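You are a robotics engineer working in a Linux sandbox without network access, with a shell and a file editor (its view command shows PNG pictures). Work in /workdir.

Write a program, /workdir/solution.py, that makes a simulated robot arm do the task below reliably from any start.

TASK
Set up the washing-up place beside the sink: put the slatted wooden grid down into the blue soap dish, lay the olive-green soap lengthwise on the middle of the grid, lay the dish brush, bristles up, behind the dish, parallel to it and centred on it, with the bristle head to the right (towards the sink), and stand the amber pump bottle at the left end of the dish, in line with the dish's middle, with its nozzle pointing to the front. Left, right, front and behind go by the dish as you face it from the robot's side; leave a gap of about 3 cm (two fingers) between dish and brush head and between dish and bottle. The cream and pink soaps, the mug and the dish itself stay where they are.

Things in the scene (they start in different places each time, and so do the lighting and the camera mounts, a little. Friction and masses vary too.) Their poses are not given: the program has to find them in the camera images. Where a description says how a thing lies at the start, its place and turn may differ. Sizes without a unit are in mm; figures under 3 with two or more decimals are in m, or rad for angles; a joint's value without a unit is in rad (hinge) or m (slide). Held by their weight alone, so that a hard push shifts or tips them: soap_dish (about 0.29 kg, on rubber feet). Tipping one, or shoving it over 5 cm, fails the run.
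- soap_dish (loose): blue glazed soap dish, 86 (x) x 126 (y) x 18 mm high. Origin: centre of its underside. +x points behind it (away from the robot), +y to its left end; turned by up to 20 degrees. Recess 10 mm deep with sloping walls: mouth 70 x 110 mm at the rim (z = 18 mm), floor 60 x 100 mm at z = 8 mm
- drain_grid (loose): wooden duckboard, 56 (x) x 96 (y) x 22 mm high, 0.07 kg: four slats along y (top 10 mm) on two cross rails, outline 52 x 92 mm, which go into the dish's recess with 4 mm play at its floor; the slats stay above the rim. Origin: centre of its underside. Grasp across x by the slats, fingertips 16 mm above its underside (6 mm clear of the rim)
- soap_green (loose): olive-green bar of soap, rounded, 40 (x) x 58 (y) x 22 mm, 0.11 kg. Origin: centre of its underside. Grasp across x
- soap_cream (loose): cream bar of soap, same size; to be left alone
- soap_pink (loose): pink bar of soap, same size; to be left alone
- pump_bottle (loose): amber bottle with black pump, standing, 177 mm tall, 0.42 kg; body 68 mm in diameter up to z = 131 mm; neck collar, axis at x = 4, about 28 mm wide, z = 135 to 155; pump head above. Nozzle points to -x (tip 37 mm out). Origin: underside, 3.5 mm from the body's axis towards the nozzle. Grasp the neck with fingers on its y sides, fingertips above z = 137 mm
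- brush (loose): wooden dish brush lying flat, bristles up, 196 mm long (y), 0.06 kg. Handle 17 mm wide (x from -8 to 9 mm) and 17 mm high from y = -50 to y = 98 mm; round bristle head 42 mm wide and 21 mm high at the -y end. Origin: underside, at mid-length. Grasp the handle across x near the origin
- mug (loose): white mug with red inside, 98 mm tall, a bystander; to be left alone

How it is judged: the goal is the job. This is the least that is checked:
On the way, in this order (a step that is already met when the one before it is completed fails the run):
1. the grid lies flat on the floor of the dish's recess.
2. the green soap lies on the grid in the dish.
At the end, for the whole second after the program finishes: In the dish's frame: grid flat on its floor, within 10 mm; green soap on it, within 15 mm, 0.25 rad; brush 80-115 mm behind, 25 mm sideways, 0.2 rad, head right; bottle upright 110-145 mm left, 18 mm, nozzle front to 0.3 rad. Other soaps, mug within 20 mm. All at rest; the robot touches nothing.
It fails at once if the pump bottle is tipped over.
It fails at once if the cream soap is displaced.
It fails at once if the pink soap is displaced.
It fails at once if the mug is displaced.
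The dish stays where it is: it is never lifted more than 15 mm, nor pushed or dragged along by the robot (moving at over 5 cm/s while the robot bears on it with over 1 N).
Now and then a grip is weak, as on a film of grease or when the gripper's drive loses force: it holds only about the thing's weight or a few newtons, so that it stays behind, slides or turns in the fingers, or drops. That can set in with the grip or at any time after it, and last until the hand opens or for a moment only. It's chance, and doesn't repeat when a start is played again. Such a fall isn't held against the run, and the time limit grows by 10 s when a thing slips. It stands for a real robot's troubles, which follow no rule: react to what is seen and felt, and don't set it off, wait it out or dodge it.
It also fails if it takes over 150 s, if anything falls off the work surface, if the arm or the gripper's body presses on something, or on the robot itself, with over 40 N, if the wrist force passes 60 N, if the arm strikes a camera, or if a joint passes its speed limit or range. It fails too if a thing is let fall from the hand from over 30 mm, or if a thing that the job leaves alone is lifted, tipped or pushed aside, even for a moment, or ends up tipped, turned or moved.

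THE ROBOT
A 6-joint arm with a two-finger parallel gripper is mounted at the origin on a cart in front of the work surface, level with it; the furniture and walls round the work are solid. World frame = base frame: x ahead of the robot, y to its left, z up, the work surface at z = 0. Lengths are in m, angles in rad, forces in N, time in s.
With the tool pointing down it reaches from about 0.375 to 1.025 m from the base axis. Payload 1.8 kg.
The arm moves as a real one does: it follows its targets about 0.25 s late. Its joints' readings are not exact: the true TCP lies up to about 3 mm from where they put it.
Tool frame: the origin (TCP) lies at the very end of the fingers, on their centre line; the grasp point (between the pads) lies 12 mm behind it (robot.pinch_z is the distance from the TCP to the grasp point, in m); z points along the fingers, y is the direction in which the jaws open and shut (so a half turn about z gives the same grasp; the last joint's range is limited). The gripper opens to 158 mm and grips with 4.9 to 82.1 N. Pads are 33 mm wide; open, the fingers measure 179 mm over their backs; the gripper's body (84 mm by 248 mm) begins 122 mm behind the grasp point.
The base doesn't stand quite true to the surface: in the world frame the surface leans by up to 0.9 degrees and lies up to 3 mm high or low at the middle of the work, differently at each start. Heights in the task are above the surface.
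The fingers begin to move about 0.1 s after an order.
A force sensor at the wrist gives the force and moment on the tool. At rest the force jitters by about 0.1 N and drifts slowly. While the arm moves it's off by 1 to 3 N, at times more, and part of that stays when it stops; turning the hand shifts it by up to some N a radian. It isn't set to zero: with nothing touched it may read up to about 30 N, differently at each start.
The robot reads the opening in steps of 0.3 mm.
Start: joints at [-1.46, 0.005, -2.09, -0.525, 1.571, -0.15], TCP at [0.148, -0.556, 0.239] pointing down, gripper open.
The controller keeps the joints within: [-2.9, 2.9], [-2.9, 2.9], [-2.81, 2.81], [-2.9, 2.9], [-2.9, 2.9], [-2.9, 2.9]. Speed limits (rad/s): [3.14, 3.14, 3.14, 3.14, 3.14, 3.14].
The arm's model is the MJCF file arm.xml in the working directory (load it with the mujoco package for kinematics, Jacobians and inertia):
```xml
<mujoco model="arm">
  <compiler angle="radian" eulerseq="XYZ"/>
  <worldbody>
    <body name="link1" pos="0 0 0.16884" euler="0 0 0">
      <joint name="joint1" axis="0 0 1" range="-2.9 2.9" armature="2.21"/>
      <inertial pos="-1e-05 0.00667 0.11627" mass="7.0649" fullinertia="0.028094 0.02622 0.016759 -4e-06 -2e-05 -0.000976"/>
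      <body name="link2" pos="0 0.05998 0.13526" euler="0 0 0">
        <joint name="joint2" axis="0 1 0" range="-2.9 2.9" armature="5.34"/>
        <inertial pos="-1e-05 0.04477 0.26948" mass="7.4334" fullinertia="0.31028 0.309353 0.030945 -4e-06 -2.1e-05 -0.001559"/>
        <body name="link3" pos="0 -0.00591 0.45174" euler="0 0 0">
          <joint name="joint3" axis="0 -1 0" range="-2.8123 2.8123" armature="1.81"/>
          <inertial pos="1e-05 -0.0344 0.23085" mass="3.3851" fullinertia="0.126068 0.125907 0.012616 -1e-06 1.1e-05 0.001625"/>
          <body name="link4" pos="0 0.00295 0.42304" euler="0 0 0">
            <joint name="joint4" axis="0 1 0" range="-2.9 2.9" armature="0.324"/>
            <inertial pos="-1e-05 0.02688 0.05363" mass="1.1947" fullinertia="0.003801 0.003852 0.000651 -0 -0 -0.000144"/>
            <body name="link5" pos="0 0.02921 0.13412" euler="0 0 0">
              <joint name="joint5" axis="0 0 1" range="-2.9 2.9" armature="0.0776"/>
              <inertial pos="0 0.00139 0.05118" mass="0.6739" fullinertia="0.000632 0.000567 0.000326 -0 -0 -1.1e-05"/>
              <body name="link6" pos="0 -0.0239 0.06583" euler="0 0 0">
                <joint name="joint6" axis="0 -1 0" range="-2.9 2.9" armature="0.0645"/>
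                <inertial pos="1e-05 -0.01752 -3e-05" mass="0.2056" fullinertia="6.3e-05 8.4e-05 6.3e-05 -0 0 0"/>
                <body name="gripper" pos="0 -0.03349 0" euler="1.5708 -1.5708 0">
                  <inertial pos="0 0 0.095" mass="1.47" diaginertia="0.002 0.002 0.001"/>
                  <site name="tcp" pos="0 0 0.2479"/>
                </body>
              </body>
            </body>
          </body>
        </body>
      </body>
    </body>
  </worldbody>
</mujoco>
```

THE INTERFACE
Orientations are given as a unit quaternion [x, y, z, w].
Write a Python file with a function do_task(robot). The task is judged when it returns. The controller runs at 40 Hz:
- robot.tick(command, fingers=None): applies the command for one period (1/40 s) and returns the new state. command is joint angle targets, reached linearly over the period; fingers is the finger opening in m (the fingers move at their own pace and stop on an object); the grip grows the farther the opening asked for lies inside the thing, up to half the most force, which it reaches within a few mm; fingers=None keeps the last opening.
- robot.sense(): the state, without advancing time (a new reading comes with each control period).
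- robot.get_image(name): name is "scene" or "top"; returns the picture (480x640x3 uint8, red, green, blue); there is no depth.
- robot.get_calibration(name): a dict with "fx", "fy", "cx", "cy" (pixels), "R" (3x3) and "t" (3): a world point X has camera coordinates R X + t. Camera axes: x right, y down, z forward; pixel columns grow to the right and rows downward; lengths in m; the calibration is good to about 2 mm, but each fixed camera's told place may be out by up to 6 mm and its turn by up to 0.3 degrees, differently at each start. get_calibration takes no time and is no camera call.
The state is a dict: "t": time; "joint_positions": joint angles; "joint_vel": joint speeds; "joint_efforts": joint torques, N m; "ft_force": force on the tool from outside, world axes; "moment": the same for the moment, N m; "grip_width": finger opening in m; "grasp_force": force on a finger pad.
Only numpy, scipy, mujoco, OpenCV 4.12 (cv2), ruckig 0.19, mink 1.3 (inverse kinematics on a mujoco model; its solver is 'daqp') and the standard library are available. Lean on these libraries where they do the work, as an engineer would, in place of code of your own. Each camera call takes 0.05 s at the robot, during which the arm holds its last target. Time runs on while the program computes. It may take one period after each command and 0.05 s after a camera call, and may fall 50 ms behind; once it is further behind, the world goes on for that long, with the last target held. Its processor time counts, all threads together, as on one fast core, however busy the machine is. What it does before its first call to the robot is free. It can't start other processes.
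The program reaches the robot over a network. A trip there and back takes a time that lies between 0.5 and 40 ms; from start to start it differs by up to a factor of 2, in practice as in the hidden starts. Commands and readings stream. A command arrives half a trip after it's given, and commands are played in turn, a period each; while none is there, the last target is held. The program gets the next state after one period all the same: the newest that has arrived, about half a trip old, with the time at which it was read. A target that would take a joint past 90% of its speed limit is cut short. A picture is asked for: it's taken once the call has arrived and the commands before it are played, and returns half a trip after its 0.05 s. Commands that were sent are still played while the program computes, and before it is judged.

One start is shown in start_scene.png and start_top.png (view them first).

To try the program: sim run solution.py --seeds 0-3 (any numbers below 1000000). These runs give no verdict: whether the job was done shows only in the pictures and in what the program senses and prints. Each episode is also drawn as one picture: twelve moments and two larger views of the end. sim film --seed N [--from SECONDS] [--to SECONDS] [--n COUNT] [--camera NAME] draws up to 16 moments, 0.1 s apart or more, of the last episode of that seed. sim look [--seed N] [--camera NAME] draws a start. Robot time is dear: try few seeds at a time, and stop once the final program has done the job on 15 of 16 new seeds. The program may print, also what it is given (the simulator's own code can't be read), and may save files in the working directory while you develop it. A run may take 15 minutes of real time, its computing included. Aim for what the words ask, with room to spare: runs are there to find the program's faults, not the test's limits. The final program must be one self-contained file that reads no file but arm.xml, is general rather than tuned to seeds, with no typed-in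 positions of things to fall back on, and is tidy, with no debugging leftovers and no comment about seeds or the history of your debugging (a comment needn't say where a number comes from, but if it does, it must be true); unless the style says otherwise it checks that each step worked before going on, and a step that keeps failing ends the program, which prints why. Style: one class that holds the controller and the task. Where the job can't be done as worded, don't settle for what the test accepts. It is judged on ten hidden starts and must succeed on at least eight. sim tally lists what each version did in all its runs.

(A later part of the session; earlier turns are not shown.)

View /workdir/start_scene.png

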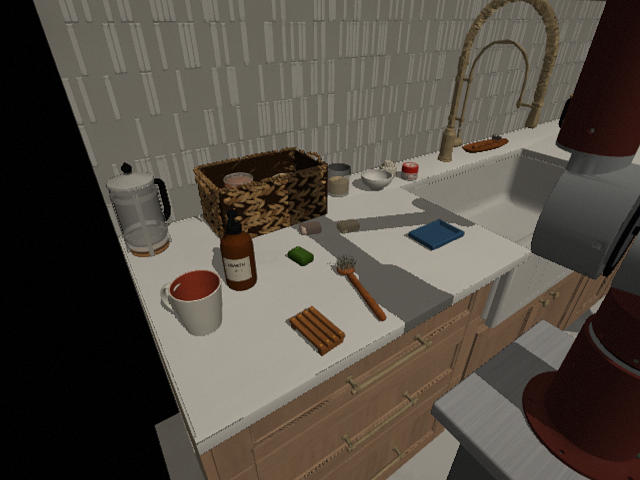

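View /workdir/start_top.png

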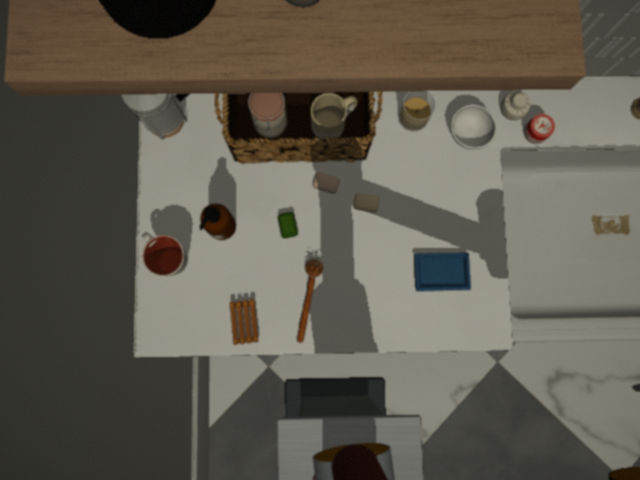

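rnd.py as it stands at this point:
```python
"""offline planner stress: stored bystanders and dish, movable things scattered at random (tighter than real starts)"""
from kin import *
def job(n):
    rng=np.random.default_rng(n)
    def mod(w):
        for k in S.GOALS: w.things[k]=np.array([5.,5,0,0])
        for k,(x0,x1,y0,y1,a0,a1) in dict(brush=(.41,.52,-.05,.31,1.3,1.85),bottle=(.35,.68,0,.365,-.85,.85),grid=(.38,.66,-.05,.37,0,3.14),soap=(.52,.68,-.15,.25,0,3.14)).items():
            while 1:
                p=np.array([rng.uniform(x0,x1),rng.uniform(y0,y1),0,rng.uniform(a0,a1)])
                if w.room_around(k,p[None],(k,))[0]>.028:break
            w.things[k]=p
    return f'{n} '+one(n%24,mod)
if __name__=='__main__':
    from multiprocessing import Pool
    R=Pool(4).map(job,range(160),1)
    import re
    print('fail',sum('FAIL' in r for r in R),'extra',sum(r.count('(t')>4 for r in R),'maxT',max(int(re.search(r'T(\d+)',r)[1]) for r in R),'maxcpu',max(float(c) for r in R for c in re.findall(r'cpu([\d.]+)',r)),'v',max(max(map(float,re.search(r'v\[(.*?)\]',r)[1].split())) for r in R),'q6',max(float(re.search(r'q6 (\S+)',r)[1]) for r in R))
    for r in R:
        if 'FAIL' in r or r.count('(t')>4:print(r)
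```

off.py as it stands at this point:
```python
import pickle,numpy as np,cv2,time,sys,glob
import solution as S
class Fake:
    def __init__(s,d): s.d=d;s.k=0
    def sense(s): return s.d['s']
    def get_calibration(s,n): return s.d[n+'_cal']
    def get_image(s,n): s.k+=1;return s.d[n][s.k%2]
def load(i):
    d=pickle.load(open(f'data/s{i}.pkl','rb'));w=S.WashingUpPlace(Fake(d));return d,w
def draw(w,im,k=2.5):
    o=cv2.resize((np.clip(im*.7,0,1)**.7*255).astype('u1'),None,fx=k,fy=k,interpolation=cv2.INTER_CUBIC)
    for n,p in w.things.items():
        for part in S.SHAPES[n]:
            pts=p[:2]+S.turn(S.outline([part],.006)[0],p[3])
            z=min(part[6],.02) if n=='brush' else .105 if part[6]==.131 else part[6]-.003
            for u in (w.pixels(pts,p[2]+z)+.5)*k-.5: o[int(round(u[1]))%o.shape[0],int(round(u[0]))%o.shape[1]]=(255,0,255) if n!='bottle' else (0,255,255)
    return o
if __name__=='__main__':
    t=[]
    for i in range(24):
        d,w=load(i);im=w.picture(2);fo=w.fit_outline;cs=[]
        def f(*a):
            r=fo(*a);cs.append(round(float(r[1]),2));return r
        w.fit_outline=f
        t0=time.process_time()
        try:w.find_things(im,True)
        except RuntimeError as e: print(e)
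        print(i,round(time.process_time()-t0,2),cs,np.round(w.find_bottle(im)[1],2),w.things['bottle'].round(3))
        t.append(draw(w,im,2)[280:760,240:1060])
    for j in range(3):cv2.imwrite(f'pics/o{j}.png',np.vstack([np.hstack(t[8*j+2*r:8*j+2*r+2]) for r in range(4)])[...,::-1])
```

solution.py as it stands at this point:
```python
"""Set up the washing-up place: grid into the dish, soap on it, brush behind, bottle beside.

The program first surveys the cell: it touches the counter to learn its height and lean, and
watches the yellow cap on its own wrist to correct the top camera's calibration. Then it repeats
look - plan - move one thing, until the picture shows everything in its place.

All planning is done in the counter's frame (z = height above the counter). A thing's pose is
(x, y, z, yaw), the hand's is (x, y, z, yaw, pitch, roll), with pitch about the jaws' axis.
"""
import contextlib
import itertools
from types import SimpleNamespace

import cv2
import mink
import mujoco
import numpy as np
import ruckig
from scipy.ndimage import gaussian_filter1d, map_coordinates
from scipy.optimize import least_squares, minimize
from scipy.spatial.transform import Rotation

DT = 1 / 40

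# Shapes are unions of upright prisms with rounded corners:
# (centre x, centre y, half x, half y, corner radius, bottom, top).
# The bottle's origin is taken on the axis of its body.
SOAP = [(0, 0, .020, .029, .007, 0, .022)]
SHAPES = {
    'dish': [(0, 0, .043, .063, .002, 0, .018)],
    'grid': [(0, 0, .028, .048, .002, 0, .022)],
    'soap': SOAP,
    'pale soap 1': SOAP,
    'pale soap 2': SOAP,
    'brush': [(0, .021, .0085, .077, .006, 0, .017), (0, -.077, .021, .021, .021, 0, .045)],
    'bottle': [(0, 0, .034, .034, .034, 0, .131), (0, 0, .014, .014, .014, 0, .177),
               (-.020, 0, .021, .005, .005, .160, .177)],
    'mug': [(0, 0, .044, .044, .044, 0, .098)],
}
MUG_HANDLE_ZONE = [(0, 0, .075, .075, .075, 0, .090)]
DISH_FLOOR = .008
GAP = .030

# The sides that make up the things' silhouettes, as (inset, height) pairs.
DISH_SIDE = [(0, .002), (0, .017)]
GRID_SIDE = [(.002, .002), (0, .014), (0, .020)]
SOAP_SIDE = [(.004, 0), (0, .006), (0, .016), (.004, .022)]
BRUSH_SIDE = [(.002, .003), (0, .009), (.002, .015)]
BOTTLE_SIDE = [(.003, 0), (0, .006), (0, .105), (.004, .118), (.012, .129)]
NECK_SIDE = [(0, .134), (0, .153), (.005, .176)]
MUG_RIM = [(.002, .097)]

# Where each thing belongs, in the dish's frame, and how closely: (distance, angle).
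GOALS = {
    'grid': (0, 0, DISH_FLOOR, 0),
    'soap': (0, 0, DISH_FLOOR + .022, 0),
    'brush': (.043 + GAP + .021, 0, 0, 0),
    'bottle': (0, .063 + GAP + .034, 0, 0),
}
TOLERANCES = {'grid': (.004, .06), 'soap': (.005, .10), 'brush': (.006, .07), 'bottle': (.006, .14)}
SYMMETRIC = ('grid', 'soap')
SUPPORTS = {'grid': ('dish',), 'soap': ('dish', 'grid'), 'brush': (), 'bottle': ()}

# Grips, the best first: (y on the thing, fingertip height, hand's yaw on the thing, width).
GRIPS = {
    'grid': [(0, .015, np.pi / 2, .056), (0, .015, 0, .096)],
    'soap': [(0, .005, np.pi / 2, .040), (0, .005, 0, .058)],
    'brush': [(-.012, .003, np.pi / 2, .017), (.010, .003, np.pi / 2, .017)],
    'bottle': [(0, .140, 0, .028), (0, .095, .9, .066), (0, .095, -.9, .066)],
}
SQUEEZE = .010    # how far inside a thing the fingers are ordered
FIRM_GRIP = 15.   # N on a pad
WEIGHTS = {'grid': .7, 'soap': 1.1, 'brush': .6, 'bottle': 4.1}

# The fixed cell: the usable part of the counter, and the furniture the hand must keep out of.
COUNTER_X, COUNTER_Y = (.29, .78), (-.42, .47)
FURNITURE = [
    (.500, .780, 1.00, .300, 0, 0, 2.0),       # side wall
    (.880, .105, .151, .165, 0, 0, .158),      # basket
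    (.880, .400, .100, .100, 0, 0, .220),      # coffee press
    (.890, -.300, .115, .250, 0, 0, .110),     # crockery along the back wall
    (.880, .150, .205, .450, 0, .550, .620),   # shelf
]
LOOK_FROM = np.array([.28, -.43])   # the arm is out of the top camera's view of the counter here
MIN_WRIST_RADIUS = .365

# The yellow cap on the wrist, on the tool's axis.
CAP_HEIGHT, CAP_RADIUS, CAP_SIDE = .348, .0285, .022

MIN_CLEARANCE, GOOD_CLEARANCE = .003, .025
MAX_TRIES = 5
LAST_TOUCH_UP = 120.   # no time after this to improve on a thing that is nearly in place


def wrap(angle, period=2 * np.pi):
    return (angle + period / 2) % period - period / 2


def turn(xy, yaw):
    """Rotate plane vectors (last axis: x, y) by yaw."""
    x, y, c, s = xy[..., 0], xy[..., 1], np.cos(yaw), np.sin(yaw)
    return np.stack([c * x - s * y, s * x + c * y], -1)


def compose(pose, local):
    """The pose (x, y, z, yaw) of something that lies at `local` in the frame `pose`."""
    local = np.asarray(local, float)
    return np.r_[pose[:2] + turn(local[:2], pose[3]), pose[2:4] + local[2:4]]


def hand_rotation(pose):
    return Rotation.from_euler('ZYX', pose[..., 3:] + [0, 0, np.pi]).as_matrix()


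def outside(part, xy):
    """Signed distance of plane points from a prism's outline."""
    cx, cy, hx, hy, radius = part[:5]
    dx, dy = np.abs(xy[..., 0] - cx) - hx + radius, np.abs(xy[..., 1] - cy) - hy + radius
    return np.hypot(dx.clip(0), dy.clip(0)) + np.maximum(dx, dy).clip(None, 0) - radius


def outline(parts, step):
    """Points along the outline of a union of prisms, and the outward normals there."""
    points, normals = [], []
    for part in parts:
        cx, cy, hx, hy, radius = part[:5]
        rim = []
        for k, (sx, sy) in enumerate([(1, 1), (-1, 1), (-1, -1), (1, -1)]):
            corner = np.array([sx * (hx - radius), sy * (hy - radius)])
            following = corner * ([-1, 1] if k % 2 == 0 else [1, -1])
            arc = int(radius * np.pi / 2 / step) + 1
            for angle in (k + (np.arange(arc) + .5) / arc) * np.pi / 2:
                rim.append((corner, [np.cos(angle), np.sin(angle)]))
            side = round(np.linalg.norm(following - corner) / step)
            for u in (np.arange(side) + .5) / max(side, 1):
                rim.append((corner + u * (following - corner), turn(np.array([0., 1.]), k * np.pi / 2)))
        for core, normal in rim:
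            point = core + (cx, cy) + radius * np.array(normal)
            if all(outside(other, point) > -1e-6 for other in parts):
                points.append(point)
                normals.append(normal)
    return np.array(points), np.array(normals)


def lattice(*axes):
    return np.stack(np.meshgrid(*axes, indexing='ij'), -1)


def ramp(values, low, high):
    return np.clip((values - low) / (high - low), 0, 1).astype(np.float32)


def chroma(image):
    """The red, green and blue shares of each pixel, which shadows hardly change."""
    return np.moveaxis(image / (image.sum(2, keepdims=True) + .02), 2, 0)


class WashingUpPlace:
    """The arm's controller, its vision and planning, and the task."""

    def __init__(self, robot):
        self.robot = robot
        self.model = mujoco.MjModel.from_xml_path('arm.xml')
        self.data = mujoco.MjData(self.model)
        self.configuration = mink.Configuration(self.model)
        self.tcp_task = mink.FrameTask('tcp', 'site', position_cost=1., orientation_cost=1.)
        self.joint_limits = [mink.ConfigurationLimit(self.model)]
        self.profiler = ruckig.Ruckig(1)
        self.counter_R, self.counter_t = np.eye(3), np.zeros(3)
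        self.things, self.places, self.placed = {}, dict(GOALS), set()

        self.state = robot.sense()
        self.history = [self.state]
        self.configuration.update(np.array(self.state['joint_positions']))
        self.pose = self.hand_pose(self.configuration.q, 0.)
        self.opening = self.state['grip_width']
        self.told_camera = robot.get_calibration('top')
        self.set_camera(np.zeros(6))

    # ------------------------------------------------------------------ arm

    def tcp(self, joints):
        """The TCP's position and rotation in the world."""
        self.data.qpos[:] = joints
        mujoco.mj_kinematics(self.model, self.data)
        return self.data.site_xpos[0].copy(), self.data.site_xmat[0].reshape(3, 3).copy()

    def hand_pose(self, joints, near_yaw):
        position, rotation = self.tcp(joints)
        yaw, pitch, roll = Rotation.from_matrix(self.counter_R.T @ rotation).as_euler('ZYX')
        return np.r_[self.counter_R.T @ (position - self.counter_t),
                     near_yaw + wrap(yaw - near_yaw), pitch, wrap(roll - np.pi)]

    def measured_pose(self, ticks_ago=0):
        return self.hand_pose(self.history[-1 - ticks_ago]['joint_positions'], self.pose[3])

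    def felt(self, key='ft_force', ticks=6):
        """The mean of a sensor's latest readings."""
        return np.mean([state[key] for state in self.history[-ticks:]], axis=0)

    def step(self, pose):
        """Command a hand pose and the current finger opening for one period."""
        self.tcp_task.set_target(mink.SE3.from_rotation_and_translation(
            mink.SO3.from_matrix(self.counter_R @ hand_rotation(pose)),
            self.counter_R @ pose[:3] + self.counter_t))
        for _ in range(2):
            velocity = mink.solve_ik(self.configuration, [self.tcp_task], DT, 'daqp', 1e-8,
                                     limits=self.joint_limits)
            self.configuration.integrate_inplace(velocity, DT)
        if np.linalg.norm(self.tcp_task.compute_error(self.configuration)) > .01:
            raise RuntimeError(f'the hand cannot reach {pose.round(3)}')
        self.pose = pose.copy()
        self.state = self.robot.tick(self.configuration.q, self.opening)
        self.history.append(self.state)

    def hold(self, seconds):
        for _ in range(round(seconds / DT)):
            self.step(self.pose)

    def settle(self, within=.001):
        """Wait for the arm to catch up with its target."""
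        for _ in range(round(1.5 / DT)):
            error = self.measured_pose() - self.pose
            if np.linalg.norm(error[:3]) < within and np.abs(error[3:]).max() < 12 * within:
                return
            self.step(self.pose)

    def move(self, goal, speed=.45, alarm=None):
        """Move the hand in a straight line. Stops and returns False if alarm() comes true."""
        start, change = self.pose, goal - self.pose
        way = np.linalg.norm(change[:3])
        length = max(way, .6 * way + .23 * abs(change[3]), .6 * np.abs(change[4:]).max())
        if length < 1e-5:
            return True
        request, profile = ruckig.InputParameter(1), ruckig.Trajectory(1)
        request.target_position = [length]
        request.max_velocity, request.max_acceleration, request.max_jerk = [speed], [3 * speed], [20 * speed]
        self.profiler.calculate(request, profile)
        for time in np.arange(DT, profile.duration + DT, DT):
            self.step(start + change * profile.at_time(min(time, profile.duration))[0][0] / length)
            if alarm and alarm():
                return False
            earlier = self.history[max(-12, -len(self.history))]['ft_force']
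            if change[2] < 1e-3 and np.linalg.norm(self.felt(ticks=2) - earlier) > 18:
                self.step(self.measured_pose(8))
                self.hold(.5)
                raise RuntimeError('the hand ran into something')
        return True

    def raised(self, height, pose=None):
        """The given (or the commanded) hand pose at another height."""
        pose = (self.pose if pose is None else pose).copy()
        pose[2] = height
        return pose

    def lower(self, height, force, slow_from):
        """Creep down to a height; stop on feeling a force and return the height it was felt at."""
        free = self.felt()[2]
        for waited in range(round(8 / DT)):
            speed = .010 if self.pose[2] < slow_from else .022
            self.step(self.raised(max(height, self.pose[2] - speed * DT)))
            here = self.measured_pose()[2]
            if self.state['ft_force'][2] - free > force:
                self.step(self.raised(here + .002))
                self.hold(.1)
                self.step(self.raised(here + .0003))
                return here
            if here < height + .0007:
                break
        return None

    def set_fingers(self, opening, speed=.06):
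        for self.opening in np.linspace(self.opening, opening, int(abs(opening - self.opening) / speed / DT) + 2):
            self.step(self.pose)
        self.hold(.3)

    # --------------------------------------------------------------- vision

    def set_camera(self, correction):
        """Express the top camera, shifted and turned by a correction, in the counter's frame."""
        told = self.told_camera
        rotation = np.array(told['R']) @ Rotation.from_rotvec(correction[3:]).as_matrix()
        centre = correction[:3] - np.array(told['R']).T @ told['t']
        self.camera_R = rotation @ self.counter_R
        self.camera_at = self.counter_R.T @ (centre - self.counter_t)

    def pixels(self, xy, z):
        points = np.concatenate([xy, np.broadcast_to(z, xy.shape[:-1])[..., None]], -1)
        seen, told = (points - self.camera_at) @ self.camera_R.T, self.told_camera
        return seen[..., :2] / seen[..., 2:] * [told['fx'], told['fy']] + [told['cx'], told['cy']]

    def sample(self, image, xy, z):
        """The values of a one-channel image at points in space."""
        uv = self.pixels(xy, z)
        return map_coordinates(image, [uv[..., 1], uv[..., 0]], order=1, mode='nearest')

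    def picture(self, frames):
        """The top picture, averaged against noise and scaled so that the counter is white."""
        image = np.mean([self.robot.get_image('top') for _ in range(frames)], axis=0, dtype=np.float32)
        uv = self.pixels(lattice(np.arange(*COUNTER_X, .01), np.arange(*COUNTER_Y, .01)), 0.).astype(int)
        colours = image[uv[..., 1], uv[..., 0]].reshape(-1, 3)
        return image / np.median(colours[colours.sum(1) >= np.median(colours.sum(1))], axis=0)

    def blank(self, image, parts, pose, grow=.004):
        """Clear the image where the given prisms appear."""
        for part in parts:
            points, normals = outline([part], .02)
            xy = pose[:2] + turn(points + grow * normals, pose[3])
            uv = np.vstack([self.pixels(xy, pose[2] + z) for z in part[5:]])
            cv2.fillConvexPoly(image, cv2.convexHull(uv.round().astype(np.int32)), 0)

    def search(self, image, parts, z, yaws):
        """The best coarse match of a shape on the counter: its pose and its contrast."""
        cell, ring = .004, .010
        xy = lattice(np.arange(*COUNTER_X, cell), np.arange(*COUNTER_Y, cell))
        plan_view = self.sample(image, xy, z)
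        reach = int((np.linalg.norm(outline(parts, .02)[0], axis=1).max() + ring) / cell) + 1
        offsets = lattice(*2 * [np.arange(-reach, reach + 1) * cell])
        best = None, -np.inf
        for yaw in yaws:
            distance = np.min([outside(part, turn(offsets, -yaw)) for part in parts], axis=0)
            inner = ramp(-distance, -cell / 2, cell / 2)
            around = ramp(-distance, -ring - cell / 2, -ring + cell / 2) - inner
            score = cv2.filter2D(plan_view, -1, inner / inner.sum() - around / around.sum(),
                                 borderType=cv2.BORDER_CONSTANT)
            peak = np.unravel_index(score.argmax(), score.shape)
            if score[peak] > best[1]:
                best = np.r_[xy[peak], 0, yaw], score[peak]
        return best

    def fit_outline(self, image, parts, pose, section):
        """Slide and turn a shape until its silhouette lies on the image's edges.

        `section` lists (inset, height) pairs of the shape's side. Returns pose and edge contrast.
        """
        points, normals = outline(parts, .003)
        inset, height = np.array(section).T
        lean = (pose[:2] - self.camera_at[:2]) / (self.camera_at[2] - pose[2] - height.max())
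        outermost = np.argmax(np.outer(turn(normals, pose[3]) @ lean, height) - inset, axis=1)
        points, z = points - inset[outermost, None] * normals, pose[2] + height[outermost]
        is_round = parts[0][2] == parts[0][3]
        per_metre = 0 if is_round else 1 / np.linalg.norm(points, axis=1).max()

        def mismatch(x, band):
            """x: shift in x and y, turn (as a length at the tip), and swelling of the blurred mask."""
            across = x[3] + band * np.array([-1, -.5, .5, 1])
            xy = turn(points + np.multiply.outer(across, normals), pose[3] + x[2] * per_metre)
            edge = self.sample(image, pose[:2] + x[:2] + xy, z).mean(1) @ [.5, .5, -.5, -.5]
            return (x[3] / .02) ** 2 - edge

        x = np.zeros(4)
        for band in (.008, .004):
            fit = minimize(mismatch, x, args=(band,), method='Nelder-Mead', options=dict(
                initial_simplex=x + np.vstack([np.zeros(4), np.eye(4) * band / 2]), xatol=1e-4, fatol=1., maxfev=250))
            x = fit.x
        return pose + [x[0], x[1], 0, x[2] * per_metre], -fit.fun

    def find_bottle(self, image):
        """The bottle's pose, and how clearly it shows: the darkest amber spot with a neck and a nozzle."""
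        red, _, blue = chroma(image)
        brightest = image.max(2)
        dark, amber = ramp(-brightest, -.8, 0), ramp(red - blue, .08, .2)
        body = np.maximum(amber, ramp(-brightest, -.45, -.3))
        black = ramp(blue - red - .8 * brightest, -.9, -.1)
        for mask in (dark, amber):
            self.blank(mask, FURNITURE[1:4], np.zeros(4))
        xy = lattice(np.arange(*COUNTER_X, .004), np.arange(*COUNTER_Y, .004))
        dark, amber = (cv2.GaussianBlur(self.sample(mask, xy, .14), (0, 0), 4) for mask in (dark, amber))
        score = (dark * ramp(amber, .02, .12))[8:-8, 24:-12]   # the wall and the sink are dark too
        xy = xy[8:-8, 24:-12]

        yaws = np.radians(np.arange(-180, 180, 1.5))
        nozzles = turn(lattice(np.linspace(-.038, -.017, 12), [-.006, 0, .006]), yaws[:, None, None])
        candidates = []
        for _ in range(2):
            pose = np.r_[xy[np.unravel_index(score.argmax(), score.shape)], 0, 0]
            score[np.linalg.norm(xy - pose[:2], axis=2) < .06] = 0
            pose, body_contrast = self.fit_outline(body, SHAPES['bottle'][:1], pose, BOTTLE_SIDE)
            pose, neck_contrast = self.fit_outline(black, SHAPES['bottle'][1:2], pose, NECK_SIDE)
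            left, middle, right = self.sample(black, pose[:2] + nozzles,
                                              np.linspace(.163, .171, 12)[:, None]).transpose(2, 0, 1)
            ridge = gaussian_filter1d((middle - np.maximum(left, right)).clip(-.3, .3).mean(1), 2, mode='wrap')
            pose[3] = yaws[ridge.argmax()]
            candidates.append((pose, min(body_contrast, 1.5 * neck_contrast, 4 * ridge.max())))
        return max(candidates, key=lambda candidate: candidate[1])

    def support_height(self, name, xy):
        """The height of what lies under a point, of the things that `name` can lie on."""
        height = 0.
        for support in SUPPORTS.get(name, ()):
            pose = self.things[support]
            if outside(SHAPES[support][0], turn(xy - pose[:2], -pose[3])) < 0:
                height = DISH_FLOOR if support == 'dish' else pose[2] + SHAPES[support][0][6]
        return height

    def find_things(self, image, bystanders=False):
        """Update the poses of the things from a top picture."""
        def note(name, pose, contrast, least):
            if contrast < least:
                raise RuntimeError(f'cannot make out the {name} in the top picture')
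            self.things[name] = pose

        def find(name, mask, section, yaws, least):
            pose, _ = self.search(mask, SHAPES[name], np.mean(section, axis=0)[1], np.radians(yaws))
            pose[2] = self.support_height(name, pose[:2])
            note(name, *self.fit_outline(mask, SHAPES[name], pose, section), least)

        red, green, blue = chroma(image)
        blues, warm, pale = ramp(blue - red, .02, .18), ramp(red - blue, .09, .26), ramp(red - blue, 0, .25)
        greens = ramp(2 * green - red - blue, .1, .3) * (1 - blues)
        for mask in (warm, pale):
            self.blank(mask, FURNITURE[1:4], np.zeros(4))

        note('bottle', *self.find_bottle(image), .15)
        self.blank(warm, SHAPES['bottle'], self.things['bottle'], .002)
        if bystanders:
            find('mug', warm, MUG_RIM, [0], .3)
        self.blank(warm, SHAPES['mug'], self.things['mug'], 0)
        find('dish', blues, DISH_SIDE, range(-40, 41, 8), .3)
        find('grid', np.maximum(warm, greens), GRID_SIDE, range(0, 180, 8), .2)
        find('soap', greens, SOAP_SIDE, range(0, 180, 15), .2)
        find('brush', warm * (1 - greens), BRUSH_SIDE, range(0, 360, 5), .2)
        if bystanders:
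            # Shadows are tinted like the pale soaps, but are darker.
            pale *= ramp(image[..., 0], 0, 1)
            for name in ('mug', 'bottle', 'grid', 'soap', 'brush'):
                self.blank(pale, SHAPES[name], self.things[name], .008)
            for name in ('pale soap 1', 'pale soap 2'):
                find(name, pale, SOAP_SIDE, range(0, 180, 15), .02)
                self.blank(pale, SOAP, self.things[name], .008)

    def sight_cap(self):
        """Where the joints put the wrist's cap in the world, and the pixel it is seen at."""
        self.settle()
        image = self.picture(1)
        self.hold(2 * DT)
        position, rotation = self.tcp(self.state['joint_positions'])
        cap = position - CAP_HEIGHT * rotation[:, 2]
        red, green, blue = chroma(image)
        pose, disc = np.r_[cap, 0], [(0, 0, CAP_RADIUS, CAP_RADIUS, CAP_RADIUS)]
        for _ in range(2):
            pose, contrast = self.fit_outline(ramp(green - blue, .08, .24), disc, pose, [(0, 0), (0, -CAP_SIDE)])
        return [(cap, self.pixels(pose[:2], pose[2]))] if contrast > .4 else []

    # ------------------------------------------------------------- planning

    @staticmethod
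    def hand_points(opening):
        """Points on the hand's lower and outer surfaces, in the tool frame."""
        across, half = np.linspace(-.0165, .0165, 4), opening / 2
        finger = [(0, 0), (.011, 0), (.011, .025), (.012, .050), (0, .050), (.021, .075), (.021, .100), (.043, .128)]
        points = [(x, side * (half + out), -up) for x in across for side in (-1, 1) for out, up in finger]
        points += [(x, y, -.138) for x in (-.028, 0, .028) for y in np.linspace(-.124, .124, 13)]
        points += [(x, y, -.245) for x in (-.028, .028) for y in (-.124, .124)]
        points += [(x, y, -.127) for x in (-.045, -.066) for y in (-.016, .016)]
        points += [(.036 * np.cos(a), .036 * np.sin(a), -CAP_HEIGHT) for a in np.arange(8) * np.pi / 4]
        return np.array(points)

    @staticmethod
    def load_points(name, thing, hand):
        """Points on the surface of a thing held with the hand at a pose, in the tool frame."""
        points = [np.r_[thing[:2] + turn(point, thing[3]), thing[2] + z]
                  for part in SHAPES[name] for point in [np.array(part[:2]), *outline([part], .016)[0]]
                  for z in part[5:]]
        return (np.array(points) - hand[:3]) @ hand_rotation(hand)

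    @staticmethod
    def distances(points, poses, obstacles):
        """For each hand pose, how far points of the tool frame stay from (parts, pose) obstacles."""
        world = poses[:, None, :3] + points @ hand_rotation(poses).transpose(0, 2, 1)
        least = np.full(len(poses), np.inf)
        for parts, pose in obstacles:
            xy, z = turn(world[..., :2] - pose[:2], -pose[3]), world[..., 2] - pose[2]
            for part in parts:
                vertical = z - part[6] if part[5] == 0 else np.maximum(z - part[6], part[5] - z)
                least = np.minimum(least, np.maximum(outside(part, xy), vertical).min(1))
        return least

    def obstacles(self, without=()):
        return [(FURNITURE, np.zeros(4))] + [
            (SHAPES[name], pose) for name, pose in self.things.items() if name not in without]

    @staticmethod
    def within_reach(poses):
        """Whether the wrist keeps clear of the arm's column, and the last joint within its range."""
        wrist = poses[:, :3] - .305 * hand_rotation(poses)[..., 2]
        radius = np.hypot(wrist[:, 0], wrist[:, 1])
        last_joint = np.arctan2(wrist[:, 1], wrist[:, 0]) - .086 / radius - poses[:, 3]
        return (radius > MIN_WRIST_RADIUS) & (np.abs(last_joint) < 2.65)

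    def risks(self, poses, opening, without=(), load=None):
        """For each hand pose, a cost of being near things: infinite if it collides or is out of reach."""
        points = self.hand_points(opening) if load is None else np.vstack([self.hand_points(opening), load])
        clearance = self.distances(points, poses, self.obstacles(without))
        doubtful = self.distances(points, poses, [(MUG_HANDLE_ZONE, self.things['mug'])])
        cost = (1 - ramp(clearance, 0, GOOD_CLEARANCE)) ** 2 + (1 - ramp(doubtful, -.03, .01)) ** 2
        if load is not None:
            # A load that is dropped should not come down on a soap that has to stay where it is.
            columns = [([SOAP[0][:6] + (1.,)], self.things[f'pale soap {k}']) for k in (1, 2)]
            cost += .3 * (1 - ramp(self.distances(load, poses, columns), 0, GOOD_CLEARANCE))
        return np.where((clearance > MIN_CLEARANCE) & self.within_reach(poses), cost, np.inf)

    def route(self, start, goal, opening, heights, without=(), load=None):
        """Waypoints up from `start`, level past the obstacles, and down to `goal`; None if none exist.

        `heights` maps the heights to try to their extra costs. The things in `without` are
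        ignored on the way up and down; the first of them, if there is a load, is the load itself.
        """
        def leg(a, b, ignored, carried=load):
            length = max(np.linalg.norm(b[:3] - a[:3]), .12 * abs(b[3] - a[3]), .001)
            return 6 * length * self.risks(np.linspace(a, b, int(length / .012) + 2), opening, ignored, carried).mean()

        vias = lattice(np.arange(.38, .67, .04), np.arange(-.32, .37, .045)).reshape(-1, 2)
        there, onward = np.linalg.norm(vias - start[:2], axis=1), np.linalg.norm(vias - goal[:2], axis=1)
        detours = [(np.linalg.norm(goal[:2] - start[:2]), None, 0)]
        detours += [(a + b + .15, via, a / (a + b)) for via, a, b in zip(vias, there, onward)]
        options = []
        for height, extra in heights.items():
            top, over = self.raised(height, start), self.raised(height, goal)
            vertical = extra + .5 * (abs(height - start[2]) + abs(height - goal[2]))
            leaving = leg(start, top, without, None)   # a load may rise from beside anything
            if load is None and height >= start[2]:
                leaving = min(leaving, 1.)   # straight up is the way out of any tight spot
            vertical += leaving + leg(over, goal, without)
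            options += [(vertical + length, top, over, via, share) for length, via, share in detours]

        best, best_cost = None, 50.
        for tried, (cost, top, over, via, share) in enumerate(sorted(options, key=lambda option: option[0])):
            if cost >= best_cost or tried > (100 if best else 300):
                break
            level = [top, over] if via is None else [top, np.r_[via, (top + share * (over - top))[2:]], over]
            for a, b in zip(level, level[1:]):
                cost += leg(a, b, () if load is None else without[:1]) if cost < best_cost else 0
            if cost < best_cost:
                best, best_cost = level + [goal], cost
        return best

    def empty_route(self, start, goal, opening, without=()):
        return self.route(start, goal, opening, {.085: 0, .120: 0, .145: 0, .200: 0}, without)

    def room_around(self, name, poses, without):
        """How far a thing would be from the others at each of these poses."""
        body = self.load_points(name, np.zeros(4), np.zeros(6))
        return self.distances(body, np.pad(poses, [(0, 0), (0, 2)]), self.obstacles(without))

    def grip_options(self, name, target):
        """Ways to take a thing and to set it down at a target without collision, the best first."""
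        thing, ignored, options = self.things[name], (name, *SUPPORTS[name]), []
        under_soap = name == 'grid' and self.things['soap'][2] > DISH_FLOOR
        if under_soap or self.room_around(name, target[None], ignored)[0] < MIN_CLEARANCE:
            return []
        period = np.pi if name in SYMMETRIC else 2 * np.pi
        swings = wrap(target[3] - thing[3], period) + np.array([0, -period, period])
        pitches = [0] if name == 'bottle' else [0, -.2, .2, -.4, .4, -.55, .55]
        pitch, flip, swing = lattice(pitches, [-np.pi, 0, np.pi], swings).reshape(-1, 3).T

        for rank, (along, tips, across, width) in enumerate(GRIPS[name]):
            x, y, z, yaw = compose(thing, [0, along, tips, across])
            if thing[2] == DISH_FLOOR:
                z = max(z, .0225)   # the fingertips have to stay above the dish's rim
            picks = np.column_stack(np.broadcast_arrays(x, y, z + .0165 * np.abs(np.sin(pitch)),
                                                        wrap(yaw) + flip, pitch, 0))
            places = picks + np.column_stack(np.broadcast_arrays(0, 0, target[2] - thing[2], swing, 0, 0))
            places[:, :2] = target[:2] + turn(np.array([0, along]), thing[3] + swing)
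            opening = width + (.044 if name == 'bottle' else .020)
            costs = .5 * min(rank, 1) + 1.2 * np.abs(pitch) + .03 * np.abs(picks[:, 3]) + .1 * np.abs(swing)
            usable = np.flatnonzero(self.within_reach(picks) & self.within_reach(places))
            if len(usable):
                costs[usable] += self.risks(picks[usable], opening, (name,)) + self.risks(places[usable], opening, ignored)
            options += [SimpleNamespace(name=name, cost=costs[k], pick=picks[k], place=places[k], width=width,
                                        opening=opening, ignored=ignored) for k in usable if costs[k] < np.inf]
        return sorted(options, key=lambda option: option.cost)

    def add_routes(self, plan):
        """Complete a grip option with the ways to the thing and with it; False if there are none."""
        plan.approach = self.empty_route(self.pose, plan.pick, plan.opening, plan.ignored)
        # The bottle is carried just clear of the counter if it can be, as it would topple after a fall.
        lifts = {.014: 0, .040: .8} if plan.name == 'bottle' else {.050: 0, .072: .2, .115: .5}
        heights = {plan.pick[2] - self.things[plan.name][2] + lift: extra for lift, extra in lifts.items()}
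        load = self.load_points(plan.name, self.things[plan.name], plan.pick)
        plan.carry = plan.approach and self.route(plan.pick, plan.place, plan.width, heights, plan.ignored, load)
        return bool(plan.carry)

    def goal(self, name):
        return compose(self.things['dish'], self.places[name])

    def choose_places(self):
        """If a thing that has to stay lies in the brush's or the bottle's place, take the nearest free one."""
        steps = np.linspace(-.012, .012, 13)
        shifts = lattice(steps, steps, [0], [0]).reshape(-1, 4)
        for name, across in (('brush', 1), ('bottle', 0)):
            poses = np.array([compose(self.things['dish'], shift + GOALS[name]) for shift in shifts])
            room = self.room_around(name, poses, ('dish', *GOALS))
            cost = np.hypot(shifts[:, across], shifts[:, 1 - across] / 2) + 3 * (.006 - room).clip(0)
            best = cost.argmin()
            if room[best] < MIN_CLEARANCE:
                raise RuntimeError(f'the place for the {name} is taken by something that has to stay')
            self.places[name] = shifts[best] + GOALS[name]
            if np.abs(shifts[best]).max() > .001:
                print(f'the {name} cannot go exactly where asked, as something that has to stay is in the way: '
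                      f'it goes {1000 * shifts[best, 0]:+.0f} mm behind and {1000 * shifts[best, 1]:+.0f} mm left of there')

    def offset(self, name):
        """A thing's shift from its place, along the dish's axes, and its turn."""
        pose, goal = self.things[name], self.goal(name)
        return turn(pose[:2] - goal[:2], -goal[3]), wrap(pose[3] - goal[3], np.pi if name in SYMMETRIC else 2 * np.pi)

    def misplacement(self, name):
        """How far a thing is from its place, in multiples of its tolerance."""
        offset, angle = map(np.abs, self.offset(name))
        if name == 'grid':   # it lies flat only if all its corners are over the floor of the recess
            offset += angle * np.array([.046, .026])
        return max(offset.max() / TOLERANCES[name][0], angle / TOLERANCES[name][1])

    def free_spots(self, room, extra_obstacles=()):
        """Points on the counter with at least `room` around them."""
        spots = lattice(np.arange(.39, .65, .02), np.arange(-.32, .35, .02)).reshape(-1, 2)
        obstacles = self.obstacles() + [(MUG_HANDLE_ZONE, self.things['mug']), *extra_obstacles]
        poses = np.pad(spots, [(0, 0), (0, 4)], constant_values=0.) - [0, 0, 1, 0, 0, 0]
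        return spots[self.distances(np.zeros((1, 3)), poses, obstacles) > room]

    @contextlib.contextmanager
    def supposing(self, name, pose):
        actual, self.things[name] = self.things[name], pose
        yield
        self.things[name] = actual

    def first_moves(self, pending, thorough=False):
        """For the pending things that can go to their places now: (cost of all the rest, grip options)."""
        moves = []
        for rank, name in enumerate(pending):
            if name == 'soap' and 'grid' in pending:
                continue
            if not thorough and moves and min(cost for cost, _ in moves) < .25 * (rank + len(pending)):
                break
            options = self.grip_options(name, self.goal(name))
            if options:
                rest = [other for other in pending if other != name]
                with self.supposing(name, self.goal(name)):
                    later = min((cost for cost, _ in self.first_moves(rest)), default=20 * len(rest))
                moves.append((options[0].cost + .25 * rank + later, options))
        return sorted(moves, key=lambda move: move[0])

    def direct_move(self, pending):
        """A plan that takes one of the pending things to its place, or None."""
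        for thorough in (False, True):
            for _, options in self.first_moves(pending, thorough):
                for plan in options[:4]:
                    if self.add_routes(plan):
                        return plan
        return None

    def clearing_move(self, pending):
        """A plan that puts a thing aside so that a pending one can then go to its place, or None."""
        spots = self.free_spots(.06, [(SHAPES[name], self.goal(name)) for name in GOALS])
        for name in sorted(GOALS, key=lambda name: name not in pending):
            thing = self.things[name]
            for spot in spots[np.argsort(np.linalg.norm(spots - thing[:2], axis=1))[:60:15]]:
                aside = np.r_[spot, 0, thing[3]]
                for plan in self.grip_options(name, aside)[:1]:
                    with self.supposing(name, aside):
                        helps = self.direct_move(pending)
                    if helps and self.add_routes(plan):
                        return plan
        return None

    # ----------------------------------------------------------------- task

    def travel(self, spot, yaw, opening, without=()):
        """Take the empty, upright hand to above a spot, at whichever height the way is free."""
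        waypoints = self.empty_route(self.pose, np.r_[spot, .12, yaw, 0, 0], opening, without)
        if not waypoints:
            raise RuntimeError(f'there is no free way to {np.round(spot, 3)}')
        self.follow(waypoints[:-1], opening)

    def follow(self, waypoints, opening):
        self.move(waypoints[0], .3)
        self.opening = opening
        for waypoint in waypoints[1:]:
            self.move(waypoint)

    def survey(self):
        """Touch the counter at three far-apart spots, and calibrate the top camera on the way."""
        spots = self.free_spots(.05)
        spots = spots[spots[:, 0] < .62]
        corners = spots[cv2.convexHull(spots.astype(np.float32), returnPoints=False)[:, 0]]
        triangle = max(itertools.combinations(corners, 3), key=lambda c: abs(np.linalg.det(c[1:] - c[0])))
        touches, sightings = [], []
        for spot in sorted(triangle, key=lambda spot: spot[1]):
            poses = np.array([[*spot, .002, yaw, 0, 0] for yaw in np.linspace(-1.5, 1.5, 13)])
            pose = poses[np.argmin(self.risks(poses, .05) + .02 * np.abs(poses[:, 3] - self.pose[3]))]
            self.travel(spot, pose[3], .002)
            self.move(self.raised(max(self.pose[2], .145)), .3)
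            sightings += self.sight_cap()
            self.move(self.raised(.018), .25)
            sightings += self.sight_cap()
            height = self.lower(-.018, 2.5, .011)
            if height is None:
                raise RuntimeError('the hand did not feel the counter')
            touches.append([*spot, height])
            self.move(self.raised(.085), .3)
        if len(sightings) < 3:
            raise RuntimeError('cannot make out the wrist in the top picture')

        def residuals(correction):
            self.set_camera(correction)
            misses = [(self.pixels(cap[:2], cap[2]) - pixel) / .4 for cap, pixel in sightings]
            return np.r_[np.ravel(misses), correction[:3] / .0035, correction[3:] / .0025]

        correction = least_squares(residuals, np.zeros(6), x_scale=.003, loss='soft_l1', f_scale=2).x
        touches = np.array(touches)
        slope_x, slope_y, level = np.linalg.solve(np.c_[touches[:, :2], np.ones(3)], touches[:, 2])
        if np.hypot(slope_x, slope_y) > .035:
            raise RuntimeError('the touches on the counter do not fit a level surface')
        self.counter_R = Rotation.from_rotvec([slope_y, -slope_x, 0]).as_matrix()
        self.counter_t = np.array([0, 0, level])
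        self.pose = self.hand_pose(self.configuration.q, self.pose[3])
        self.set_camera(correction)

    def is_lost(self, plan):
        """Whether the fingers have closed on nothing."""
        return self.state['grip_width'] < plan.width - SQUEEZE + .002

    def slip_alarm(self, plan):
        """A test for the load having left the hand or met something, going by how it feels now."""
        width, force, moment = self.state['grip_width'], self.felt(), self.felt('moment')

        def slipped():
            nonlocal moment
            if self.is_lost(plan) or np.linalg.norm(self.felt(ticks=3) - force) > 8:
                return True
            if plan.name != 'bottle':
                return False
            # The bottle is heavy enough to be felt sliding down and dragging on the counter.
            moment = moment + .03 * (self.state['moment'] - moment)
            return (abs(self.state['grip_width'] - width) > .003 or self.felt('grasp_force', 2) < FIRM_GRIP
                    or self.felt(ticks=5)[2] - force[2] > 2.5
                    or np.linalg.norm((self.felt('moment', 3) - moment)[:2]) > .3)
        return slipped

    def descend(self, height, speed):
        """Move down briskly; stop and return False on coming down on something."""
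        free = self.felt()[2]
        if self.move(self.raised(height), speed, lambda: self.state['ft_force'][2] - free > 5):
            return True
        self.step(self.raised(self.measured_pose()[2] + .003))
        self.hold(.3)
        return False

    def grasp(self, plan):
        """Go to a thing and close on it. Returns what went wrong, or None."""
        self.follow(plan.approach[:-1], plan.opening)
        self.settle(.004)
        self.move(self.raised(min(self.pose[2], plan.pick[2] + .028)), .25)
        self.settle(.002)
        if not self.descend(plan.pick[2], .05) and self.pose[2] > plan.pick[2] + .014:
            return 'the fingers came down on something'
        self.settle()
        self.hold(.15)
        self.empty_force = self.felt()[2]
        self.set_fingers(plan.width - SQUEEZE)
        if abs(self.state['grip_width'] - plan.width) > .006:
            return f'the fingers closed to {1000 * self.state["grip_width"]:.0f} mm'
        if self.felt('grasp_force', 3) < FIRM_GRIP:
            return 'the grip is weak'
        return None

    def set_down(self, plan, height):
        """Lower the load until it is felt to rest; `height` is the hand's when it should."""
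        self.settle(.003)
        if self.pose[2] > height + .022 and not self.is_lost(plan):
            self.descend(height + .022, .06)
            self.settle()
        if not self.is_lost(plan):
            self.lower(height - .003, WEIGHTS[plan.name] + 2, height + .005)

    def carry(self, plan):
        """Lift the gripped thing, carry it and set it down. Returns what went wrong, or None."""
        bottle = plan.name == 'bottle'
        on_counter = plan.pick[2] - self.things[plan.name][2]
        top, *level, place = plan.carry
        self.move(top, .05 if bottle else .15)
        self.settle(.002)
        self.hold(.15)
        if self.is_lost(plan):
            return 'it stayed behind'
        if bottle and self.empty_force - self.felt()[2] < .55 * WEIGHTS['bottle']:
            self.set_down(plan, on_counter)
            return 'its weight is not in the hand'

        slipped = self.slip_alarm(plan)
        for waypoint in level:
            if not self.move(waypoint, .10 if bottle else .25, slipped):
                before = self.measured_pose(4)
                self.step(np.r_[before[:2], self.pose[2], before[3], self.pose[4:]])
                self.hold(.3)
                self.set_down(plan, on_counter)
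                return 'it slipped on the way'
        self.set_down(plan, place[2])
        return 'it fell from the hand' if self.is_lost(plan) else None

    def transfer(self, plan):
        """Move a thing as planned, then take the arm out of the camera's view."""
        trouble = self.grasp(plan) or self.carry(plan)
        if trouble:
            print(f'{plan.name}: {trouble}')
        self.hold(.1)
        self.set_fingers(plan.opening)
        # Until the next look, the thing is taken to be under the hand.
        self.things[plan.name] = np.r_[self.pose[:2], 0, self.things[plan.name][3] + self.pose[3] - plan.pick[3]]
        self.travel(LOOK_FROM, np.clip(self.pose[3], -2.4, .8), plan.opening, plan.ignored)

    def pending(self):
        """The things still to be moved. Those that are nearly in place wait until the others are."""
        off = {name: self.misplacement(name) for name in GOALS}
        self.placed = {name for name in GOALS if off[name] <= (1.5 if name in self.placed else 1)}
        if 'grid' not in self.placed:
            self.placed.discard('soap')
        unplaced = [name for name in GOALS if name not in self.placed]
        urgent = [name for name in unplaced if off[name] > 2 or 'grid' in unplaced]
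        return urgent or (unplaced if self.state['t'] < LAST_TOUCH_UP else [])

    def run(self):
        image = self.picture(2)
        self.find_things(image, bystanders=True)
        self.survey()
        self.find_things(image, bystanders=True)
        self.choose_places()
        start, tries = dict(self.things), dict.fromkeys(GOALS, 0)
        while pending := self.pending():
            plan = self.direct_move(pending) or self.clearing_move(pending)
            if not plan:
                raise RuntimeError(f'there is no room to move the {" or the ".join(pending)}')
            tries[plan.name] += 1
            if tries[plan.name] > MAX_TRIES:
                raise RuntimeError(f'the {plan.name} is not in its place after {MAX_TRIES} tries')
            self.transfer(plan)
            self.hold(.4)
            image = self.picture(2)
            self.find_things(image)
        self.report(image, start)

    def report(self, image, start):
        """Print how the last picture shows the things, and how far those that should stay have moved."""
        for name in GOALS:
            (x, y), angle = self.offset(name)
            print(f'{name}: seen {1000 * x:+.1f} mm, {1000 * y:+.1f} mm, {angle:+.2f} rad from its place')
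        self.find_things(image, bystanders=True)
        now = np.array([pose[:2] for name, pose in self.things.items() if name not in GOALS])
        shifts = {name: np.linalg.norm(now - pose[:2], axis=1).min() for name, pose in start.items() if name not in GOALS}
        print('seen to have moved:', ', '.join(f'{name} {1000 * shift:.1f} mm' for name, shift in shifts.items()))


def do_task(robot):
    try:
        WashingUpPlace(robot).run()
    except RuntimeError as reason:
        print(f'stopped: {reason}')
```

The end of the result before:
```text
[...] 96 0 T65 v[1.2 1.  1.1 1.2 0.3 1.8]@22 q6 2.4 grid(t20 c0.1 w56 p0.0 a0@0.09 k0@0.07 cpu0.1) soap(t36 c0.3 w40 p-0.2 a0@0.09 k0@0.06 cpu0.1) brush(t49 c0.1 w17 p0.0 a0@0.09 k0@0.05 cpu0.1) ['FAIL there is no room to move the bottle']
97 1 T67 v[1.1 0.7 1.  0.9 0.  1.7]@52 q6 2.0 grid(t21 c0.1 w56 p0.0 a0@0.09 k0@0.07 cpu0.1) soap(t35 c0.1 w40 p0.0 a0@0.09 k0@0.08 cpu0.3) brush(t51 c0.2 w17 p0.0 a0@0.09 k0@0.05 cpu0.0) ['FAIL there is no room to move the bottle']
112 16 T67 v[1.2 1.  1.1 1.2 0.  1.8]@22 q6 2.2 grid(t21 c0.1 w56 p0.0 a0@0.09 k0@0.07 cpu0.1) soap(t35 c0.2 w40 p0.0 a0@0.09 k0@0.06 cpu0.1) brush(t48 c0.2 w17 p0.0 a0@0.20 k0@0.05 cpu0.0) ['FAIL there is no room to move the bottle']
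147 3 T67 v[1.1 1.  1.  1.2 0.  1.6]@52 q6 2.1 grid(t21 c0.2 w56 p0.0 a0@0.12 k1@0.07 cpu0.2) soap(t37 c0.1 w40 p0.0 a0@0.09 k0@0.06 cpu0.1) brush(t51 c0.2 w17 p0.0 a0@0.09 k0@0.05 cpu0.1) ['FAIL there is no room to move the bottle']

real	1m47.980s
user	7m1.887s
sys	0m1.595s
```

```bash
cd /workdir; cat > r2.py <<'E'
import rnd,kin
from off import *
o=kin.W.clearing_move
def cm(s,p):
    import sys
    print(s.things['bottle'].round(3),s.goal('bottle').round(3),s.things['dish'].round(3),[(round(x.cost,2),x.width,bool(s.empty_route(s.pose,x.pick,x.opening,x.ignored))) for x in s.grip_options('bottle',s.goal('bottle'))],file=sys.stderr)
    return None
kin.W.clearing_move=cm
for n in(11,28,96,97,112,147):rnd.job(n)
E
python r2.py
```

```text
[0.359 0.054 0.    0.728] [ 0.448 -0.054  0.    -0.33 ] [ 0.406 -0.175  0.    -0.33 ] []
[ 0.361  0.018  0.    -0.29 ] [ 0.543 -0.072  0.    -0.154] [ 0.523 -0.198  0.    -0.154] []
[0.354 0.014 0.    0.746] [ 0.417 -0.028  0.     0.317] [ 0.456 -0.149  0.     0.317] []
[ 0.361  0.018  0.    -0.255] [ 0.55  -0.145  0.    -0.343] [ 0.507 -0.264  0.    -0.343] []
[ 0.356  0.028  0.    -0.006] [ 0.456 -0.124  0.    -0.096] [ 0.444 -0.25   0.    -0.096] []
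[ 0.352  0.     0.    -0.741] [ 0.419 -0.01   0.     0.057] [ 0.426 -0.137  0.     0.057] []
```

```bash
cd /workdir; python - <<'E'
s=open('solution.py').read()
def rep(a,b):
    global s
    assert s.count(a)==1,a
    s=s.replace(a,b)
rep("MIN_WRIST_RADIUS = .365\n","")
rep('''        """Whether the wrist keeps clear of the arm's column, and the last joint within its range."""''','''        """Whether the wrist keeps clear of the shoulder, and the last joint within its range."""''')
rep('''        return (radius > MIN_WRIST_RADIUS) & (np.abs(last_joint) < 2.65)''','''        from_shoulder = np.hypot(radius - .2, wrist[:, 2] - .304)   # of the fourth joint
        return (radius > .34) & (from_shoulder > .165) & (np.abs(last_joint) < 2.65)''')
open('solution.py','w').write(s)
E
export OMP_NUM_THREADS=1; python r2.py; python kin.py | grep -c FAIL
(cat solution.py hook.py inj.py; echo "FAULTS={'bottle':(.003,.16,999)}") > devA.py
(cat solution.py hook.py inj.py; echo "FAULTS={'soap':(.004,.085,10)}") > devB.py
sim run devA.py --seeds 5,12 > A.txt; sim run devB.py --seeds 14 > B.txt; cat A.txt B.txt | grep -v -E "from its place| grip "
```

```text
0
seed 5: ran (100.98 s, 3.35 s of it while the program computed)
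  peaks (forces smoothed over 0.04 s; joint_speed as a share of its limit): {'wrist_N': 21.79, 'joint_speed': 0.58}
  printed:
    7.7 lower 8.4 F [-5.  5. 13.]
    14.9 lower 12.3 F [-8.  0. 12.]
    21.7 lower 16.6 F [-6. -4. 12.]
    22.5 cam [ 1.5 -1.6  4.1 -0.  -0.6 -1.2] res [ 0.4 -0.3 -0.  -0.3  0.2  1.1 -0.1  0.3 -0.2 -0.3 -0.3 -0. ] tilt [  0.9 -12.8]
    22.5   off {} dish [ 525.3 -200.6 -152.4]
    22.5 grid cost 0.67 w 0.096 pick [ 0.597  0.319  0.015 -1.09   0.   ] a 0 0.12 c 1 0.065
    36.4 lower 0.5 F [-0. -0.  4.]
    39.7   off {'grid': (1.7, -0.6, -0.0)} dish [ 525.3 -200.7 -152.8]
    39.7 soap cost 0.11 w 0.04 pick [ 0.638 -0.125  0.005  0.425  0.   ] a 0 0.085 c 0 0.055
    50.1 lower 0.6 F [-0.  0.  5.]
    53.3   off {'grid': (1.6, -0.7, 0.001), 'soap': (1.5, -1.3, 0.017)} dish [ 525.3 -200.6 -152.8]
    53.3 brush cost 0.18 w 0.017 pick [ 0.424  0.226  0.003 -0.134  0.   ] a 0 0.085 c 1 0.053
    67.7 lower -0.1 F [1. 0. 2.]
    71.2   off {'grid': (1.6, -0.6, 0.0), 'soap': (1.5, -1.3, 0.019), 'brush': (0.5, -0.9, 0.004)} dish [ 525.3 -200.7 -152.3]
    71.2 bottle cost 0.01 w 0.028 pick [ 0.468  0.032  0.14  -0.183  0.   ] a 0 0.2 c 0 0.154
    79.7   INJECT 0.003
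    81.3 lower 7.2 F [-2. -1.  7.]
    bottle: it slipped on the way
    85.2   off {'grid': (1.6, -0.7, -0.001), 'soap': (1.5, -1.3, 0.018), 'brush': (0.5, -1.1, 0.004)} dish [ 525.3 -200.7 -151.3]
    85.2 bottle cost 0.01 w 0.028 pick [ 0.479  0.006  0.14  -0.105  0.   ] a 0 0.2 c 0 0.154
    95.0 lower 0.0 F [-1.  0.  6.]
    98.9   off {'grid': (1.6, -0.7, -0.002), 'soap': (1.5, -1.4, 0.019), 'brush': (0.6, -1.1, 0.004), 'bottle': (-0.3, 1.0, 0.02)} dish [ 525.3 -200.6 -151.1]
    seen to have moved: mug 0.0 mm, dish 0.0 mm, pale soap 1 0.0 mm, pale soap 2 0.0 mm
    /workdir/logs/1799218912254548605.pkl
seed 12: ran (103.28 s, 3.37 s of it while the program computed)
  peaks (forces smoothed over 0.04 s; joint_speed as a share of its limit): {'wrist_N': 18.58, 'joint_speed': 0.53}
  printed:
    6.9 lower 16.8 F [-4.  5. 12.]
    13.1 lower 18.7 F [-5.  4. 12.]
    20.6 lower 13.5 F [-7. -2. 12.]
    21.4 cam [ 3.1 -3.   2.   1.3 -1.6 -1.7] res [ 0.5 -0.2  0.3 -0.1 -0.4 -0.2 -0.3  0.9 -0.1 -0.1  0.  -0.1] tilt [-8.9  7.2]
    21.4   off {} dish [ 476.3 -104.5 -230.4]
    21.4 grid cost 0.13 w 0.056 pick [0.412 0.332 0.015 0.32  0.   ] a 0 0.12 c 0 0.065
    33.9 lower 0.6 F [-0. -0.  5.]
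    37.3   off {'grid': (1.9, -0.1, -0.001)} dish [ 476.3 -104.5 -229.7]
    37.3 soap cost 0.04 w 0.04 pick [0.563 0.206 0.005 1.28  0.   ] a 0 0.085 c 0 0.077
    49.4 lower 0.6 F [0. 0. 4.]
    52.8   off {'grid': (1.9, -0.2, 0.0), 'soap': (1.3, -0.8, -0.007)} dish [ 476.4 -104.5 -230.2]
    52.8 brush cost 0.2 w 0.017 pick [0.495 0.11  0.003 0.019 0.   ] a 0 0.085 c 0 0.053
    65.6 lower 0.1 F [-0. -0.  4.]
    69.1   off {'grid': (1.9, -0.2, 0.0), 'soap': (1.4, -0.8, 0.004), 'brush': (0.9, 2.2, 0.004)} dish [ 476.3 -104.4 -230.1]
    69.1 bottle cost 0.02 w 0.028 pick [ 0.624  0.33   0.14  -0.105  0.   ] a 0 0.2 c 0 0.154
    79.8   INJECT 0.003
    82.0 lower None F [ 0. -0.  0.]
    bottle: it slipped on the way
    86.4   off {'grid': (1.9, -0.1, -0.001), 'soap': (1.3, -0.8, -0.0), 'brush': (0.8, 2.2, 0.003)} dish [ 476.4 -104.4 -229.6]
    86.4 bottle cost 0.01 w 0.028 pick [ 0.559  0.15   0.14  -0.262  0.   ] a 0 0.2 c 0 0.154
    96.9 lower 0.2 F [-1. -0.  6.]
    100.9   off {'grid': (1.9, -0.2, -0.0), 'soap': (1.3, -0.8, 0.005), 'brush': (0.8, 2.1, 0.005), 'bottle': (0.4, 0.9, 0.021)} dish [ 476.4 -104.5 -230.9]
    seen to have moved: mug 0.0 mm, dish 0.1 mm, pale soap 1 0.0 mm, pale soap 2 0.0 mm
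    /workdir/logs/1799218910119879870.pkl
seed 5 drawn, picture: /workdir/pics/film_37_5.png
seed 12 drawn, picture: /workdir/pics/film_37_12.png
2 run
seed 14: ran (124.0 s, 4.54 s of it while the program computed)
  peaks (forces smoothed over 0.04 s; joint_speed as a share of its limit): {'wrist_N': 22.03, 'joint_speed': 0.57}
  printed:
    7.0 lower 15.2 F [-5.  5. 13.]
    13.4 lower 16.5 F [-0. -1.  1.]
    21.8 lower 11.7 F [-5. -3. 12.]
    22.6 cam [ 3.  -6.5 -1.3  0.3 -0.9  5.2] res [ 0.3 -0.1 -0.1 -0.1  0.1  0.1 -0.2  0.5  0.  -0.2 -0.  -0. ] tilt [-5.9  5.7]
    22.6   off {} dish [ 605.8 -211.6  248.5]
    22.6 grid cost 0.72 w 0.056 pick [ 0.656  0.196  0.024 -0.979 -0.55 ] a 0 0.12 c 0 0.096
    33.5   off {} dish [ 605.8 -211.6  248.4]
    33.5 grid cost 0.72 w 0.056 pick [ 0.656  0.196  0.024 -0.974 -0.55 ] a 0 0.2 c 0 0.096
    47.5 lower 0.3 F [-0.  0.  3.]
    50.9   off {'grid': (1.1, -1.0, -0.004)} dish [ 605.8 -211.6  249. ]
    50.9 soap cost 1.21 w 0.04 pick [ 0.641  0.064  0.011  0.933 -0.4  ] a 0 0.12 c 0 0.083
    62.2   off {'grid': (1.0, -1.0, -0.005)} dish [ 605.8 -211.5  248.6]
    62.2 soap cost 1.21 w 0.058 pick [ 0.64   0.064  0.008 -0.611 -0.2  ] a 0 0.12 c 0 0.058
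    71.2   INJECT 0.004
    soap: it fell from the hand
    75.2   off {'grid': (0.6, -3.0, -0.017)} dish [ 605.7 -211.7  248.8]
    75.2 soap cost 0.24 w 0.04 pick [ 0.59  -0.082  0.005 -1.224  0.   ] a 0 0.085 c 0 0.055
    84.9 lower 0.4 F [ 0. -0.  2.]
    88.3   off {'grid': (0.5, -3.1, -0.017), 'soap': (1.0, -1.1, 0.004)} dish [ 605.8 -211.6  248.5]
    88.3 brush cost 0.75 w 0.017 pick [ 0.427  0.21   0.003 -0.219  0.   ] a 0 0.085 c 1 0.053
    102.3 lower 0.1 F [-0.  0.  3.]
    106.0   off {'grid': (0.5, -3.1, -0.016), 'soap': (0.9, -1.2, 0.001), 'brush': (0.0, -1.4, 0.004)} dish [ 605.8 -211.7  249. ]
    106.0 bottle cost 0.08 w 0.028 pick [ 0.494  0.026  0.14  -0.445  0.   ] a 0 0.2 c 0 0.154
    118.1 lower 0.1 F [1. 1. 5.]
    122.0   off {'grid': (0.5, -3.0, -0.016), 'soap': (1.0, -1.0, 0.001), 'brush': (0.0, -1.1, 0.004), 'bottle': (4.8, 1.3, 0.066)} dish [ 605.8 -211.7  248. ]
    seen to have moved: mug 0.0 mm, dish 0.1 mm, pale soap 1 0.1 mm, pale soap 2 0.1 mm
    /workdir/logs/1799219035359427881.pkl
seed 14 drawn, picture: /workdir/pics/film_38_14.png
1 run
```

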